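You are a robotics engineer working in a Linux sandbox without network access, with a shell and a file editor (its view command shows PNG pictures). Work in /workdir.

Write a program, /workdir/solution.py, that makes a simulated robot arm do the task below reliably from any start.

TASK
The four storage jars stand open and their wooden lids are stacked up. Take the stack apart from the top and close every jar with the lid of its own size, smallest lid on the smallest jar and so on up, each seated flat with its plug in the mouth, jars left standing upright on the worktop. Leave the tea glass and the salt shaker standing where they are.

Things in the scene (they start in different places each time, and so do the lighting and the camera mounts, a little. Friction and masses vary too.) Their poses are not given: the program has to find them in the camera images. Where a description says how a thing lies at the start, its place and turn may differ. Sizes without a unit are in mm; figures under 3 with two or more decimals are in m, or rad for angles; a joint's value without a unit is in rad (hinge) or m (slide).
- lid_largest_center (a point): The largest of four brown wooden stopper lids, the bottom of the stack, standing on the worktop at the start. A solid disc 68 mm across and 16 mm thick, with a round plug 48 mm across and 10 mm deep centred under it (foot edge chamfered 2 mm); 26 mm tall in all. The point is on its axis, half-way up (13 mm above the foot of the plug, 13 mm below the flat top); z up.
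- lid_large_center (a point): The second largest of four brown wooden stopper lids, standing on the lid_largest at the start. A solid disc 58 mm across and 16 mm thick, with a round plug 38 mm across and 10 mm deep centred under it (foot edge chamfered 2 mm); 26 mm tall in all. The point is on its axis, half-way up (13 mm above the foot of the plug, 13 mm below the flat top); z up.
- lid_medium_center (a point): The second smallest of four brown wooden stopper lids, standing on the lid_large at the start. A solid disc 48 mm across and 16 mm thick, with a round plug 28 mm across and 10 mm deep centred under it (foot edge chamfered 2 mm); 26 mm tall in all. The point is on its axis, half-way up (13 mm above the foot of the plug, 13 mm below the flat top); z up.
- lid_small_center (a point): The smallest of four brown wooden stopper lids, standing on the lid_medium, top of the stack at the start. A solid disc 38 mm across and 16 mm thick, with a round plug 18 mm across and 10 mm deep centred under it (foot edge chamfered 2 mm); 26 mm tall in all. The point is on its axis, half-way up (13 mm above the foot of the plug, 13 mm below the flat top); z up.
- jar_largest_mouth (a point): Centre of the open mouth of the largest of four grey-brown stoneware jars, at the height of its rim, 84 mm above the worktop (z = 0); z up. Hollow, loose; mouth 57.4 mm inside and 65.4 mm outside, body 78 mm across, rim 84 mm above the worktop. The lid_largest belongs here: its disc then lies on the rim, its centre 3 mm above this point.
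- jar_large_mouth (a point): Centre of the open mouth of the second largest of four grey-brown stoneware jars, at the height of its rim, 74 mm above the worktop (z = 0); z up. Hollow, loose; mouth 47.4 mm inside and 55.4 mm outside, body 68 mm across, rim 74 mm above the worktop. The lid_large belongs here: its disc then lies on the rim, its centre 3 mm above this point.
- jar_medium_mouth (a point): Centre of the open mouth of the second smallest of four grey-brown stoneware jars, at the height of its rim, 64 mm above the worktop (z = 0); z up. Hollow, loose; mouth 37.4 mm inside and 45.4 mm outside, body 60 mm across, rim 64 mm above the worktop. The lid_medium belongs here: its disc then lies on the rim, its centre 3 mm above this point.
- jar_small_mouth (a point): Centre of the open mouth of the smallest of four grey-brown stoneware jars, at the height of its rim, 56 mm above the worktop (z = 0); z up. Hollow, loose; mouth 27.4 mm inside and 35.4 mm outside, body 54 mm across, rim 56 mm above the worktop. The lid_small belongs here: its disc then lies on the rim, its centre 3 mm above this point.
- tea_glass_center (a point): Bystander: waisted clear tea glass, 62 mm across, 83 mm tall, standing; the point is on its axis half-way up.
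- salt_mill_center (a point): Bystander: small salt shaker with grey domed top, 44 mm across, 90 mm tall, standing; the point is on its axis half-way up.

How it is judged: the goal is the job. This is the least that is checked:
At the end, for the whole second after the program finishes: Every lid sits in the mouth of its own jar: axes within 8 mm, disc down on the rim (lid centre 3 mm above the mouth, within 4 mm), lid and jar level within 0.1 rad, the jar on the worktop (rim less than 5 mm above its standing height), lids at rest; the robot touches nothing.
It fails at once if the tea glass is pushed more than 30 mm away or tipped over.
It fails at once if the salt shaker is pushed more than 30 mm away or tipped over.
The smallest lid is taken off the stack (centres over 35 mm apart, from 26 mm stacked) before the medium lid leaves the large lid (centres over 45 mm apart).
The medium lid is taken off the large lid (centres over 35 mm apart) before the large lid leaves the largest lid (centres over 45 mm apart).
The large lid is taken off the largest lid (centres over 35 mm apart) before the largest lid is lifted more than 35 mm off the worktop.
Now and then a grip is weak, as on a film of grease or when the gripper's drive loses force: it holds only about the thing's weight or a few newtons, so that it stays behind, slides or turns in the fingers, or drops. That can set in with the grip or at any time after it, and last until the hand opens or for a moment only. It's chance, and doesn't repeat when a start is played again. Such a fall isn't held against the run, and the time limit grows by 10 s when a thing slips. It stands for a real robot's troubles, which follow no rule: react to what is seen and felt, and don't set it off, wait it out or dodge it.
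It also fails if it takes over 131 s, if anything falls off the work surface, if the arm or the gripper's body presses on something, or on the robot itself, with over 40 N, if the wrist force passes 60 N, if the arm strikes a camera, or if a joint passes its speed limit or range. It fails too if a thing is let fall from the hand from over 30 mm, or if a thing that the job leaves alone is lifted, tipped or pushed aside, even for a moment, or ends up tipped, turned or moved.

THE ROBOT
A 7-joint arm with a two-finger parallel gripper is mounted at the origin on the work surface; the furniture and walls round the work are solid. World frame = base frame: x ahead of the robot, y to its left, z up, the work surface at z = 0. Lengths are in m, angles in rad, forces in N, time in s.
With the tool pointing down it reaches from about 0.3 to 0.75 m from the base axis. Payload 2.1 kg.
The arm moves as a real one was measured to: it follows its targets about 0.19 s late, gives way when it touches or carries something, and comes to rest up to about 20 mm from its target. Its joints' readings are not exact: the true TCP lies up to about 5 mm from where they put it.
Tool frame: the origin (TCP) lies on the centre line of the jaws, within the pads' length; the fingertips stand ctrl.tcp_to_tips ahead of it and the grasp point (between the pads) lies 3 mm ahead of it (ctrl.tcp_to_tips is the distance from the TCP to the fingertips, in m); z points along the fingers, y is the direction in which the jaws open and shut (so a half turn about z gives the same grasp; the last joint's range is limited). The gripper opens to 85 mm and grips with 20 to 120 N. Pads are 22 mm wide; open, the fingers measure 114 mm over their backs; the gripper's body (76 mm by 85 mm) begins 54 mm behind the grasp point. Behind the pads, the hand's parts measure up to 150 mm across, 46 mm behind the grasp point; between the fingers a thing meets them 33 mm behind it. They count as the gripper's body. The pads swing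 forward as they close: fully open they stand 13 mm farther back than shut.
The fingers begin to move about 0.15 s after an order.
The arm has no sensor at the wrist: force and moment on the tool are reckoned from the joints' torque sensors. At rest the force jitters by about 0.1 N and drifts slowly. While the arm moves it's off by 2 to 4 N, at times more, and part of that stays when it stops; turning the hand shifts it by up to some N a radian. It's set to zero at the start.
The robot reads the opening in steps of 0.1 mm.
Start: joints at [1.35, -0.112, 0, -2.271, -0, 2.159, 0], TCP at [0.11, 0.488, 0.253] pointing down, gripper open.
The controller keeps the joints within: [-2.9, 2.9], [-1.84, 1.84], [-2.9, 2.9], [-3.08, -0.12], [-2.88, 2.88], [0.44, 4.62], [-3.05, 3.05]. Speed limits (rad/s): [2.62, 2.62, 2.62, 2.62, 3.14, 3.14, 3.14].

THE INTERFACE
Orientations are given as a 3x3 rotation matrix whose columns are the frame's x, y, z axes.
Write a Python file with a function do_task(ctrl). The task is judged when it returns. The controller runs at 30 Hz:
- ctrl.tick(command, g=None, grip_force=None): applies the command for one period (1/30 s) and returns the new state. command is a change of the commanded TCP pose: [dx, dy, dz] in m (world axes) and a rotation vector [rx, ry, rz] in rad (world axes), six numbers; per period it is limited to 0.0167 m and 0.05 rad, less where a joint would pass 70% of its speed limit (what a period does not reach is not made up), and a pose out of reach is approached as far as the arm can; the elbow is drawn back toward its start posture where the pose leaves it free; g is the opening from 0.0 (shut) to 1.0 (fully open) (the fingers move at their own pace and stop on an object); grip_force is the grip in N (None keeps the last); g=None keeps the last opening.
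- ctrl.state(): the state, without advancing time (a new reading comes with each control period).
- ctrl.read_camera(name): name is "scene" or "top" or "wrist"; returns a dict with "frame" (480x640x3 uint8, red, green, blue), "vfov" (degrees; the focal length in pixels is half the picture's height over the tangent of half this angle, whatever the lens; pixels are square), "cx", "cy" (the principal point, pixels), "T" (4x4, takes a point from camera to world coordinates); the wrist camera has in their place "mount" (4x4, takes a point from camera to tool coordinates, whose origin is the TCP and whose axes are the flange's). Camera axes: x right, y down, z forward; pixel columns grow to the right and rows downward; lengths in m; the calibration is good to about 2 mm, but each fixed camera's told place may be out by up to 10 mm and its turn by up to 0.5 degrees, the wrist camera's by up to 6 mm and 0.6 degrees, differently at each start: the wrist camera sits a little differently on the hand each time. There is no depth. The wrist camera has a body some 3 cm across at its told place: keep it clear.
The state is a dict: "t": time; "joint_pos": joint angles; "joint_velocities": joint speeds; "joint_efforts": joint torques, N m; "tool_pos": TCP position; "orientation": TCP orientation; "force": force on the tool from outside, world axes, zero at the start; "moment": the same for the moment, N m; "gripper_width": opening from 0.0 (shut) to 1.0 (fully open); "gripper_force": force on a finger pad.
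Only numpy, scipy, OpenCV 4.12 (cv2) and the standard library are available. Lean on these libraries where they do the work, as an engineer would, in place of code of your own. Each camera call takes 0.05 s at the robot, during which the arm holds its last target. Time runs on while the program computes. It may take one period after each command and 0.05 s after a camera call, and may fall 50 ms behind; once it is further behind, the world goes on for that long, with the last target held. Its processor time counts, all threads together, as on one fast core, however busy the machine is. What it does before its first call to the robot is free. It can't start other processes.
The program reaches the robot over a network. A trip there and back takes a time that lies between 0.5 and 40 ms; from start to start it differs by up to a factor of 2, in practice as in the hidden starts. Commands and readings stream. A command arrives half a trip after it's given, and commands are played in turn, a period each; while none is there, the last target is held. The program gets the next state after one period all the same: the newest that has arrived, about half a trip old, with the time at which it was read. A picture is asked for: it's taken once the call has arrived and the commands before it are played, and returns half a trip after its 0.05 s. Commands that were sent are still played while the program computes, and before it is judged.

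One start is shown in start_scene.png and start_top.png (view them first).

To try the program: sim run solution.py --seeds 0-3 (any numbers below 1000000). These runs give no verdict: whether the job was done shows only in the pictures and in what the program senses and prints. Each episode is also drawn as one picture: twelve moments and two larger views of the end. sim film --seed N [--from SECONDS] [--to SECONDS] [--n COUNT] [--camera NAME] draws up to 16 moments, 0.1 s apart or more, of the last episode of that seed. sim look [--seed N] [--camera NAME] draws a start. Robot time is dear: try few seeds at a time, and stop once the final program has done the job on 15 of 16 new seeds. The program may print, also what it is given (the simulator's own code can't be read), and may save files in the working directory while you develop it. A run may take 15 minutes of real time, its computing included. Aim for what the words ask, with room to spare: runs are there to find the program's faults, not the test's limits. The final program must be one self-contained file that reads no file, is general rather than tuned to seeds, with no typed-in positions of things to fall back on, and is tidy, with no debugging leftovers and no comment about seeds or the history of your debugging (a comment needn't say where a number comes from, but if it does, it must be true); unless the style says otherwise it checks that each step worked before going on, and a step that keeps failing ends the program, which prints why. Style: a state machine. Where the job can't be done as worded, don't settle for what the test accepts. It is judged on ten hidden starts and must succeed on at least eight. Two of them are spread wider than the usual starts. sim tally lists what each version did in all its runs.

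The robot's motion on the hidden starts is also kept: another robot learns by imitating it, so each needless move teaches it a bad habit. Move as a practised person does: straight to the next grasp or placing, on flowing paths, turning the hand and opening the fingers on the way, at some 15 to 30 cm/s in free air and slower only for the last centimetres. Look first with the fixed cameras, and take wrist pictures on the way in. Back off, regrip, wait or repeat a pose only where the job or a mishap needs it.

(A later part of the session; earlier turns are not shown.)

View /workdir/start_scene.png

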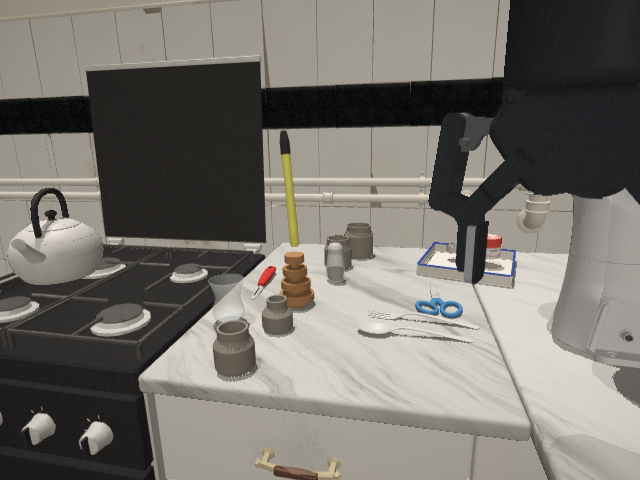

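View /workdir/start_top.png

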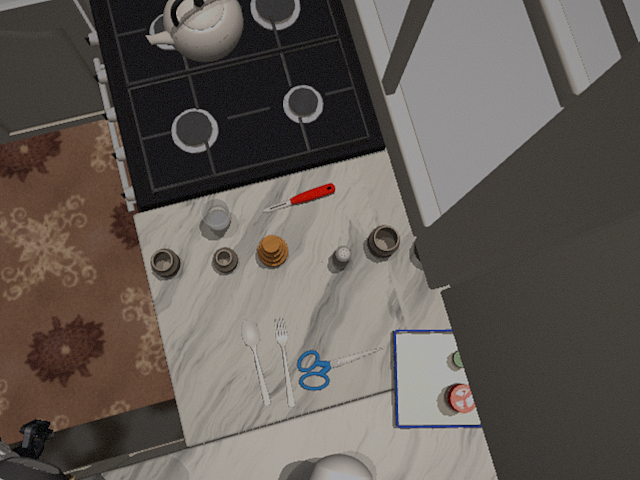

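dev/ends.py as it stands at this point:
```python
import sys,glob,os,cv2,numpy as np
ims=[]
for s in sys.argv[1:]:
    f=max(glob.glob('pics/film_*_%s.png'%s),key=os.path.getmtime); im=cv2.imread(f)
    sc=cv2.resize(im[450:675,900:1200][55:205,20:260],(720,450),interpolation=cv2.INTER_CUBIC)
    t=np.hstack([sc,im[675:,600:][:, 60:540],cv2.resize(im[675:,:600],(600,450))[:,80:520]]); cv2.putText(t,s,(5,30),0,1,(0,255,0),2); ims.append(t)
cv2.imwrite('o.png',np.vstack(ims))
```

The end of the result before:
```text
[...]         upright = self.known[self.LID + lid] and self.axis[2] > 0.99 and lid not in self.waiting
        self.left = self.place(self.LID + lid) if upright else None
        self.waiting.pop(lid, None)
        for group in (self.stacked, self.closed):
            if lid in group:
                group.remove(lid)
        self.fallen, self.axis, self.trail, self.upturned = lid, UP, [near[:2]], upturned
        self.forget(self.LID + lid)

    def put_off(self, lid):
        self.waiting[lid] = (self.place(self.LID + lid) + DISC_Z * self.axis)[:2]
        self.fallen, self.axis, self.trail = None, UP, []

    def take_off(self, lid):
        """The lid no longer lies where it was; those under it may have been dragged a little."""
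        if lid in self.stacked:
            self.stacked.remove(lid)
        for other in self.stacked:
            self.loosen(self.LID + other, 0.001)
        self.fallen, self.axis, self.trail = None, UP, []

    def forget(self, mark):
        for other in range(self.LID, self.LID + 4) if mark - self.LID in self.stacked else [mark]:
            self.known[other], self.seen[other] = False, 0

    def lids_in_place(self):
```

```bash
cd /workdir && sim run solution.py --seeds 110-115 | grep -v drawn | sed 's/(forces smoothed.*limit)//'; sim tally | tail -1; python3 dev/ends.py 110 111 112 113 114 115
```

View /workdir/o.png

```text
seed 110: ran (29.26 s, 0.07 s of it while the program computed)
  peaks : {'wrist_N': 8.78, 'joint_speed': 0.42}
  printed:
      7.4 s  small jar closed
     13.4 s  medium jar closed
     20.9 s  large jar closed
     27.3 s  largest jar closed
seed 111: ran (32.73 s, 0.05 s of it while the program computed)
  peaks : {'wrist_N': 9.24, 'joint_speed': 0.35}
  printed:
      7.7 s  small jar closed
     13.9 s  medium jar closed
     22.1 s  large jar closed
     30.8 s  largest jar closed
seed 112: ran (30.04 s, 0.06 s of it while the program computed)
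  peaks : {'wrist_N': 10.57, 'joint_speed': 0.45}
  printed:
      7.8 s  small jar closed
     13.6 s  medium jar closed
     19.6 s  large jar closed
     28.1 s  largest jar closed
seed 113: ran (27.47 s)
  peaks : {'wrist_N': 8.69, 'joint_speed': 0.23}
  printed:
      7.7 s  small jar closed
     13.2 s  medium jar closed
     19.2 s  large jar closed
     25.5 s  largest jar closed
seed 114: ran (31.32 s, 0.05 s of it while the program computed)
  peaks : {'wrist_N': 8.23, 'joint_speed': 0.32}
  printed:
      8.1 s  small jar closed
     15.2 s  medium jar closed
     22.4 s  large jar closed
     29.4 s  largest jar closed
seed 115: ran (31.94 s)
  peaks : {'wrist_N': 6.97, 'joint_speed': 0.22}
  printed:
      6.9 s  small jar closed
     14.2 s  medium jar closed
     22.4 s  large jar closed
     30.0 s  largest jar closed
6 run
version 20, solution.py as it stands: 11 runs, on seeds 105-115; peak wrist force 11 N, highest fall 0 mm, largest shift of a thing to be left alone 2 mm
```

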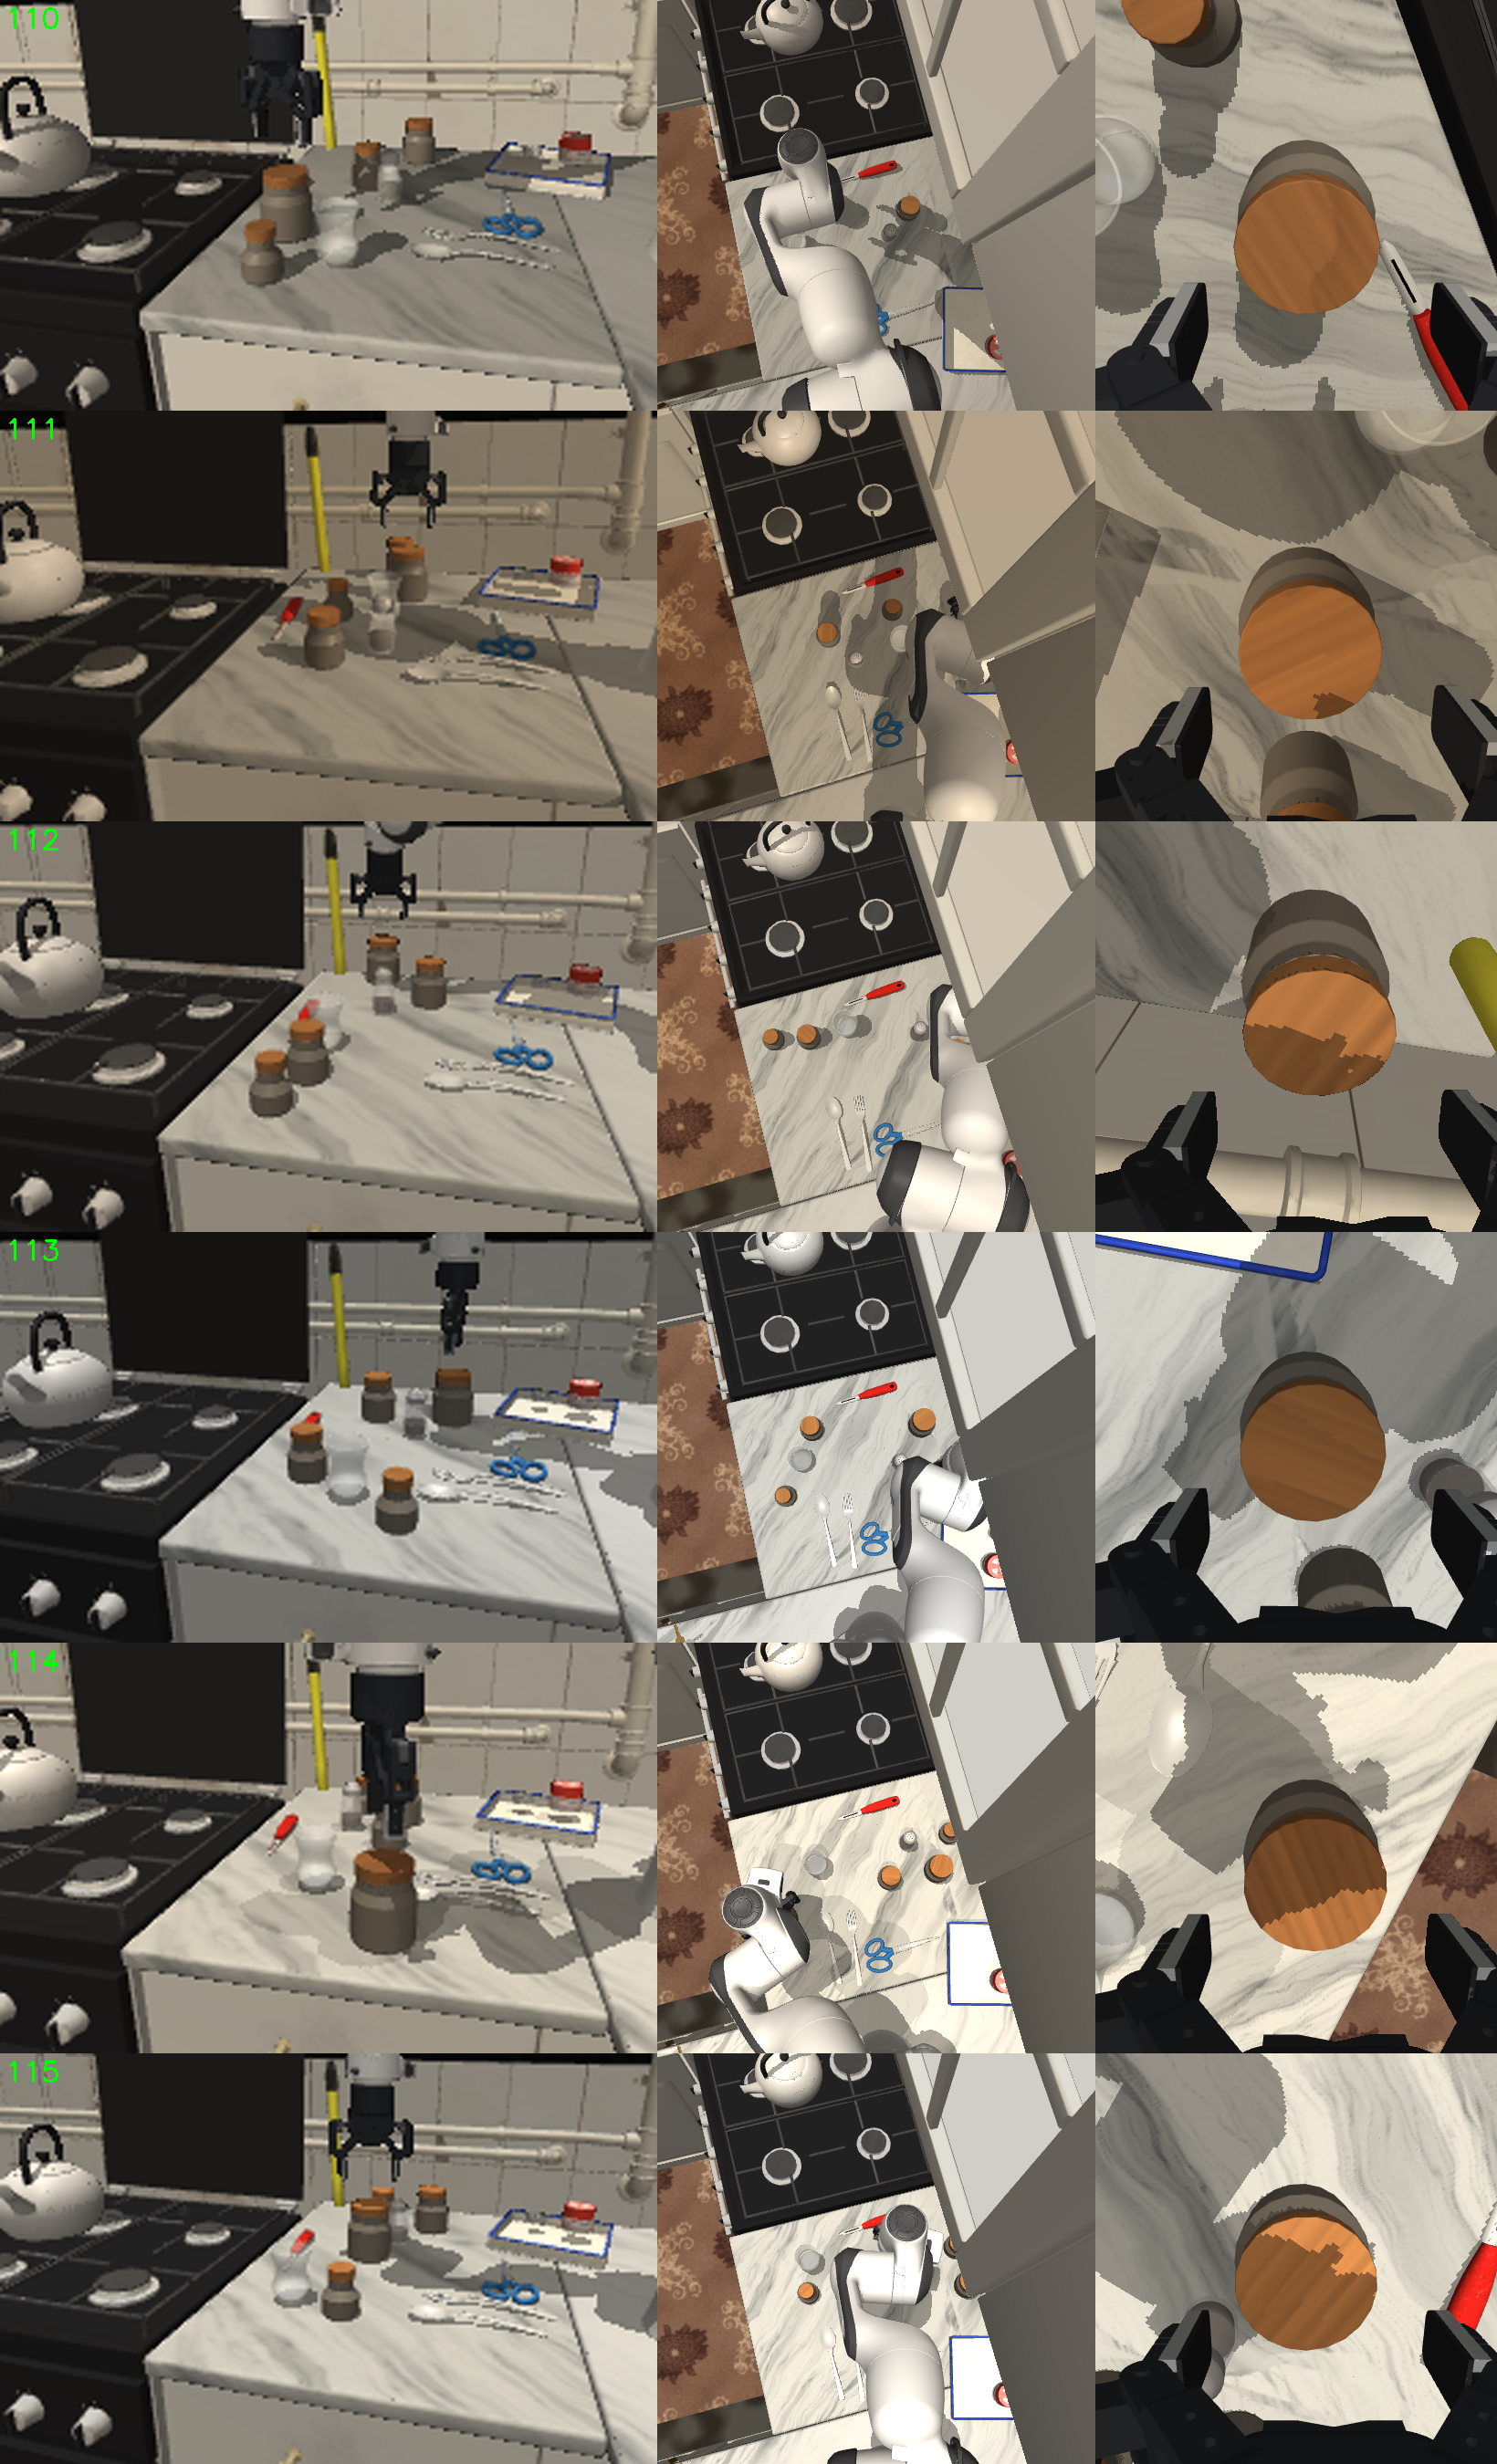

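```bash
cd /workdir && sim run solution.py --seeds 116-120 | grep -v drawn | sed 's/(forces smoothed.*limit)//'; sim tally | tail -12; python3 dev/ends.py 116 117 118 119 120
```

View /workdir/o.png

```text
seed 116: ran (32.01 s, 0.07 s of it while the program computed)
  peaks : {'wrist_N': 8.08, 'joint_speed': 0.23}
  printed:
      9.1 s  small jar closed
     16.9 s  medium jar closed
     23.7 s  large jar closed
     30.0 s  largest jar closed
seed 117: ran (29.75 s, 0.06 s of it while the program computed)
  peaks : {'wrist_N': 10.53, 'joint_speed': 0.21}
  printed:
      7.9 s  small jar closed
     15.2 s  medium jar closed
     21.6 s  large jar closed
     27.8 s  largest jar closed
seed 118: ran (33.63 s, 0.15 s of it while the program computed)
  peaks : {'wrist_N': 7.55, 'joint_speed': 0.26}
  printed:
      9.5 s  small jar closed
     17.5 s  medium jar closed
     24.5 s  large jar closed
     31.7 s  largest jar closed
seed 119: ran (34.23 s, 0.13 s of it while the program computed)
  peaks : {'wrist_N': 7.86, 'joint_speed': 0.36}
  printed:
      9.5 s  small jar closed
     17.2 s  medium jar closed
     25.4 s  large jar closed
     32.3 s  largest jar closed
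seed 120: ran (34.64 s)
  peaks : {'wrist_N': 5.49, 'joint_speed': 0.39}
  printed:
     10.7 s  small jar closed
     17.9 s  medium jar closed
     24.8 s  large jar closed
     32.7 s  largest jar closed
5 run
version 9, dev/run.py: 2 runs, on seeds 3,7; peak wrist force 6 N, highest fall 82 mm, largest shift of a thing to be left alone 81 mm
version 10, dev/run.py: 2 runs, on seeds 3,7; peak wrist force 7 N, highest fall 95 mm, largest shift of a thing to be left alone 2 mm
version 11, dev/run.py: 2 runs, on seeds 7-8; peak wrist force 30 N, highest fall 84 mm, largest shift of a thing to be left alone 152 mm
version 12, dev/run.py: 2 runs, on seeds 8,13; peak wrist force 22 N, highest fall 51 mm, largest shift of a thing to be left alone 2 mm
version 13, dev/run.py: 2 runs, on seeds 13,26; peak wrist force 11 N, highest fall 65 mm, largest shift of a thing to be left alone 2 mm
version 14, solution.py: 4 runs, on seeds 100-103; peak wrist force 9 N, highest fall 0 mm, largest shift of a thing to be left alone 19 mm
version 15, dev/run.py: 1 runs, on seeds 100; peak wrist force 7 N, highest fall 0 mm, largest shift of a thing to be left alone 2 mm
version 16, dev/run.py: 2 runs, on seeds 100,104; peak wrist force 7 N, highest fall 0 mm, largest shift of a thing to be left alone 2 mm
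version 17, dev/run.py: 1 runs, on seeds 100; peak wrist force 12 N, highest fall 15 mm, largest shift of a thing to be left alone 66 mm
version 18, dev/run.py: 2 runs, on seeds 7,100; peak wrist force 9 N, highest fall 94 mm, largest shift of a thing to be left alone 2 mm
version 19, dev/run.py: 1 runs, on seeds 100; peak wrist force 7 N, highest fall 44 mm, largest shift of a thing to be left alone 2 mm
version 20, solution.py as it stands: 16 runs, on seeds 105-120; peak wrist force 11 N, highest fall 1 mm, largest shift of a thing to be left alone 2 mm
```

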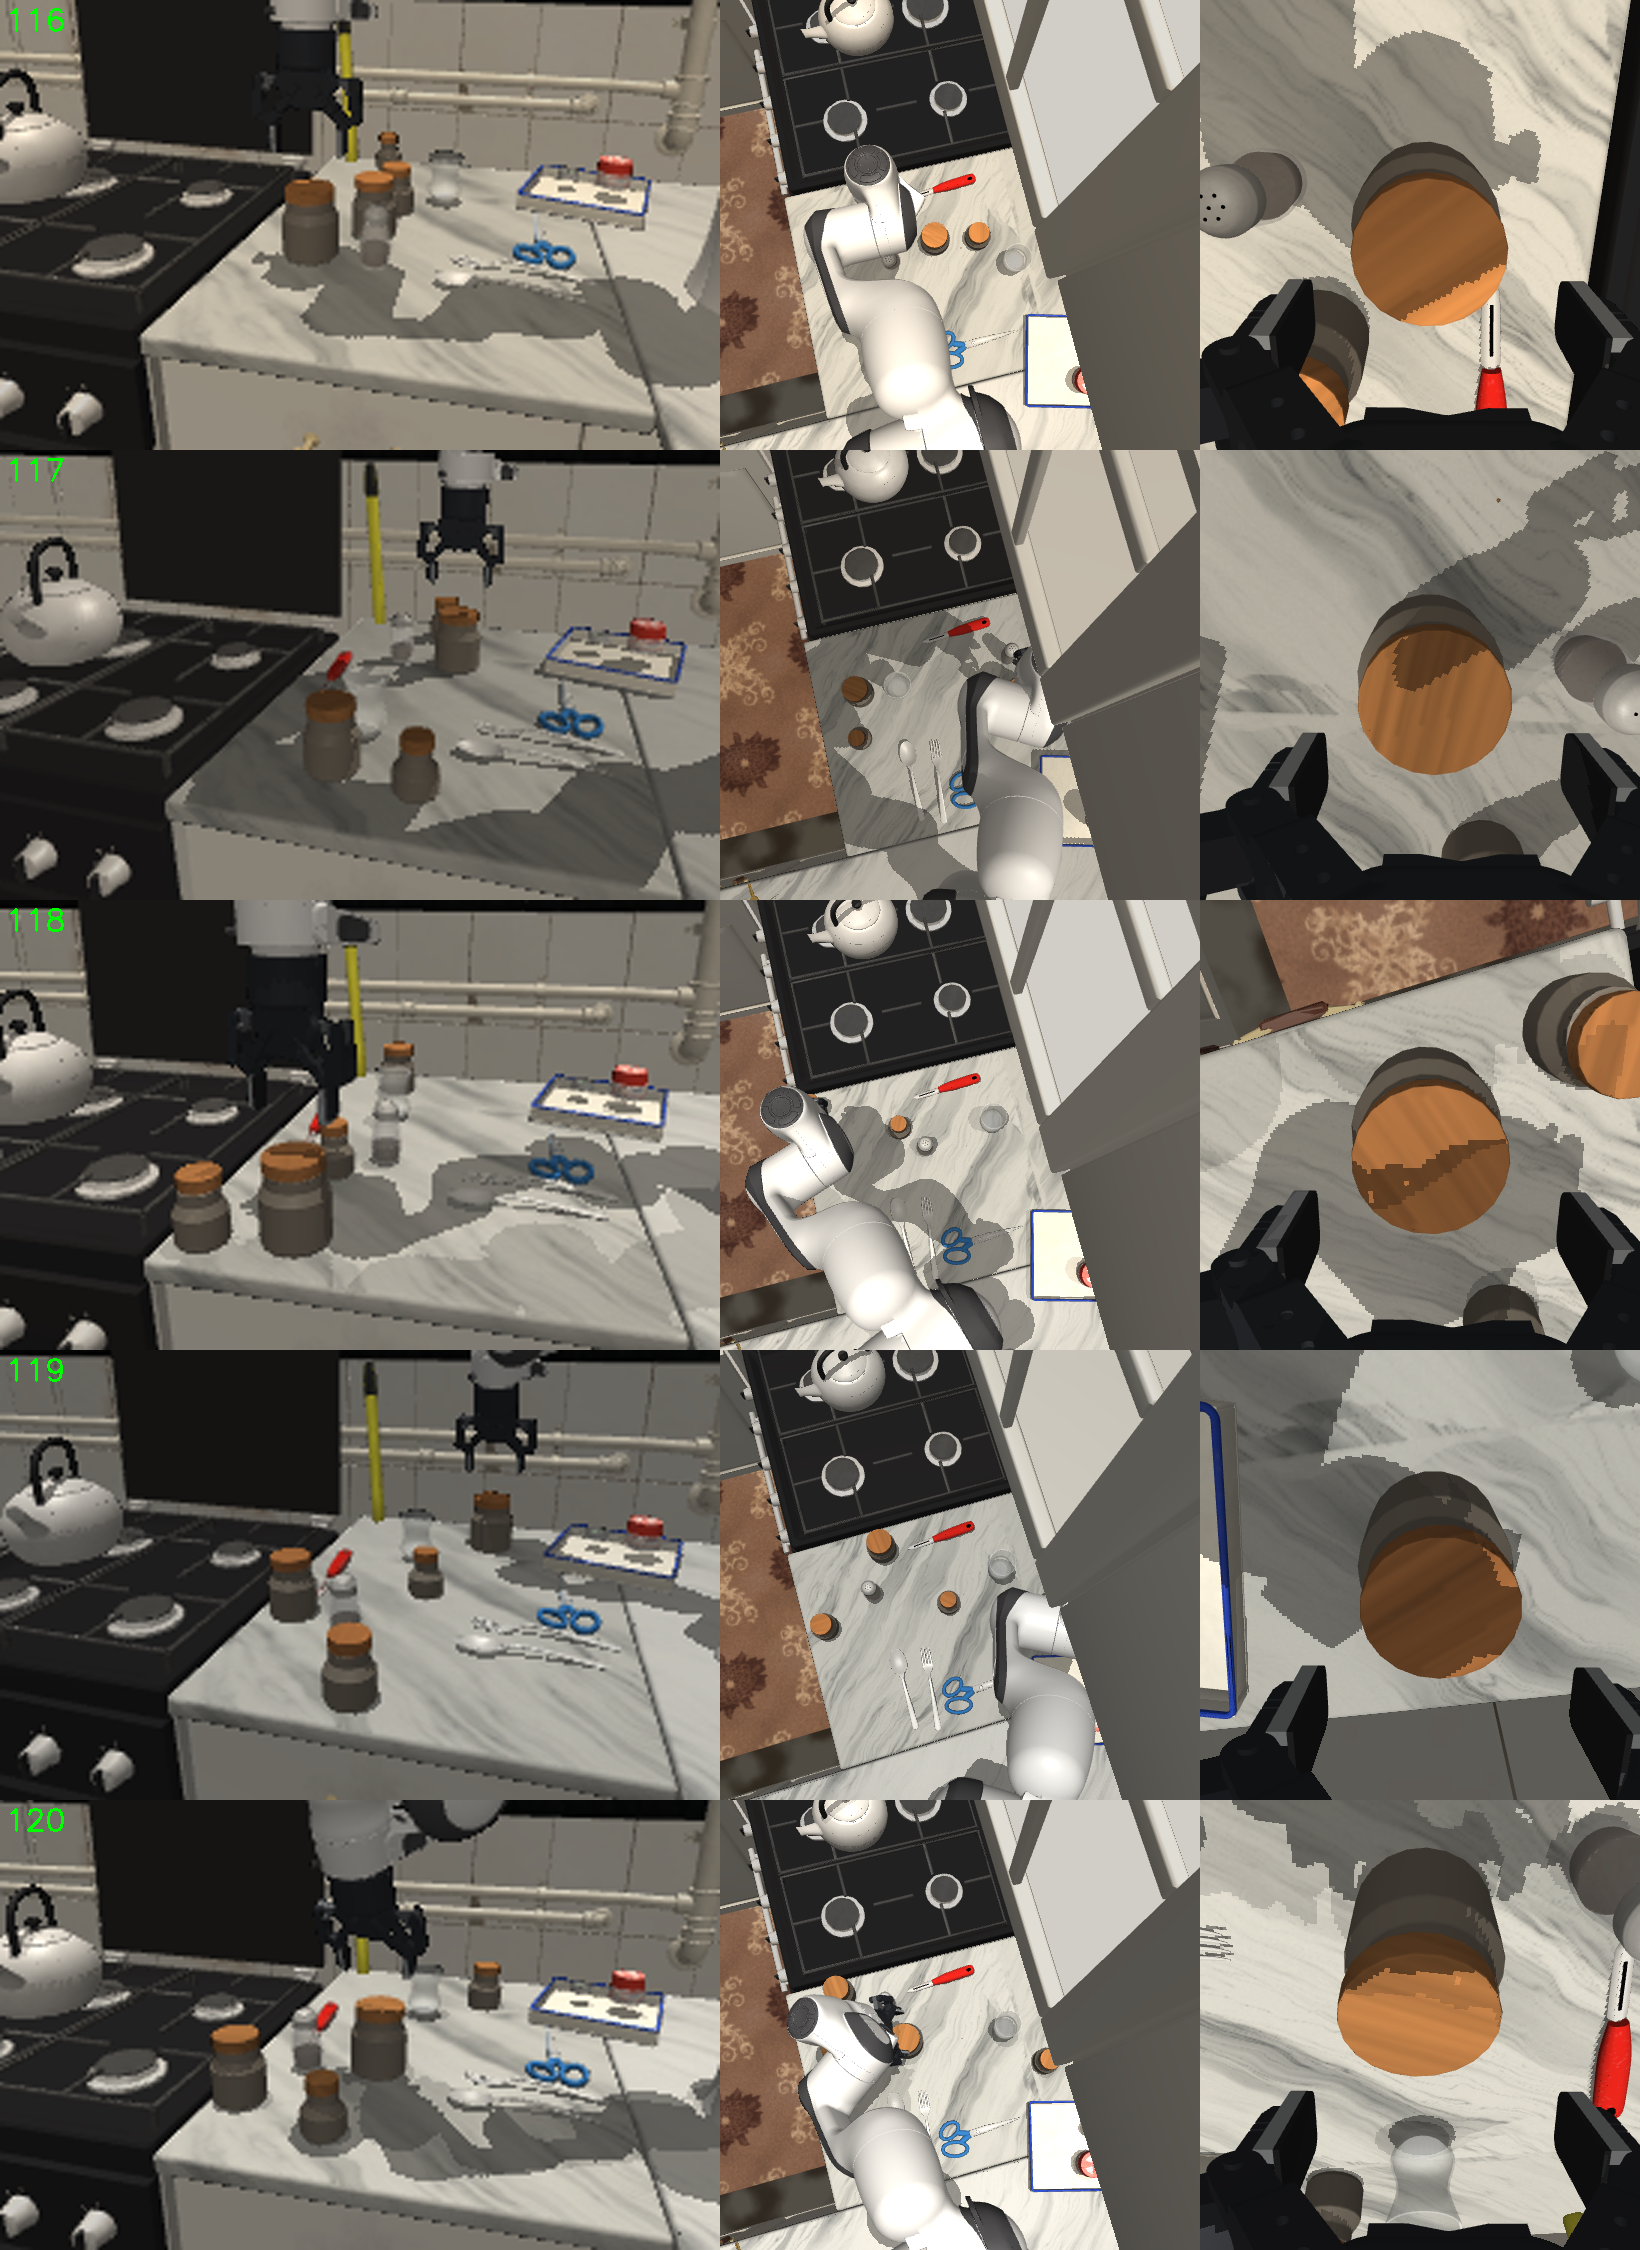

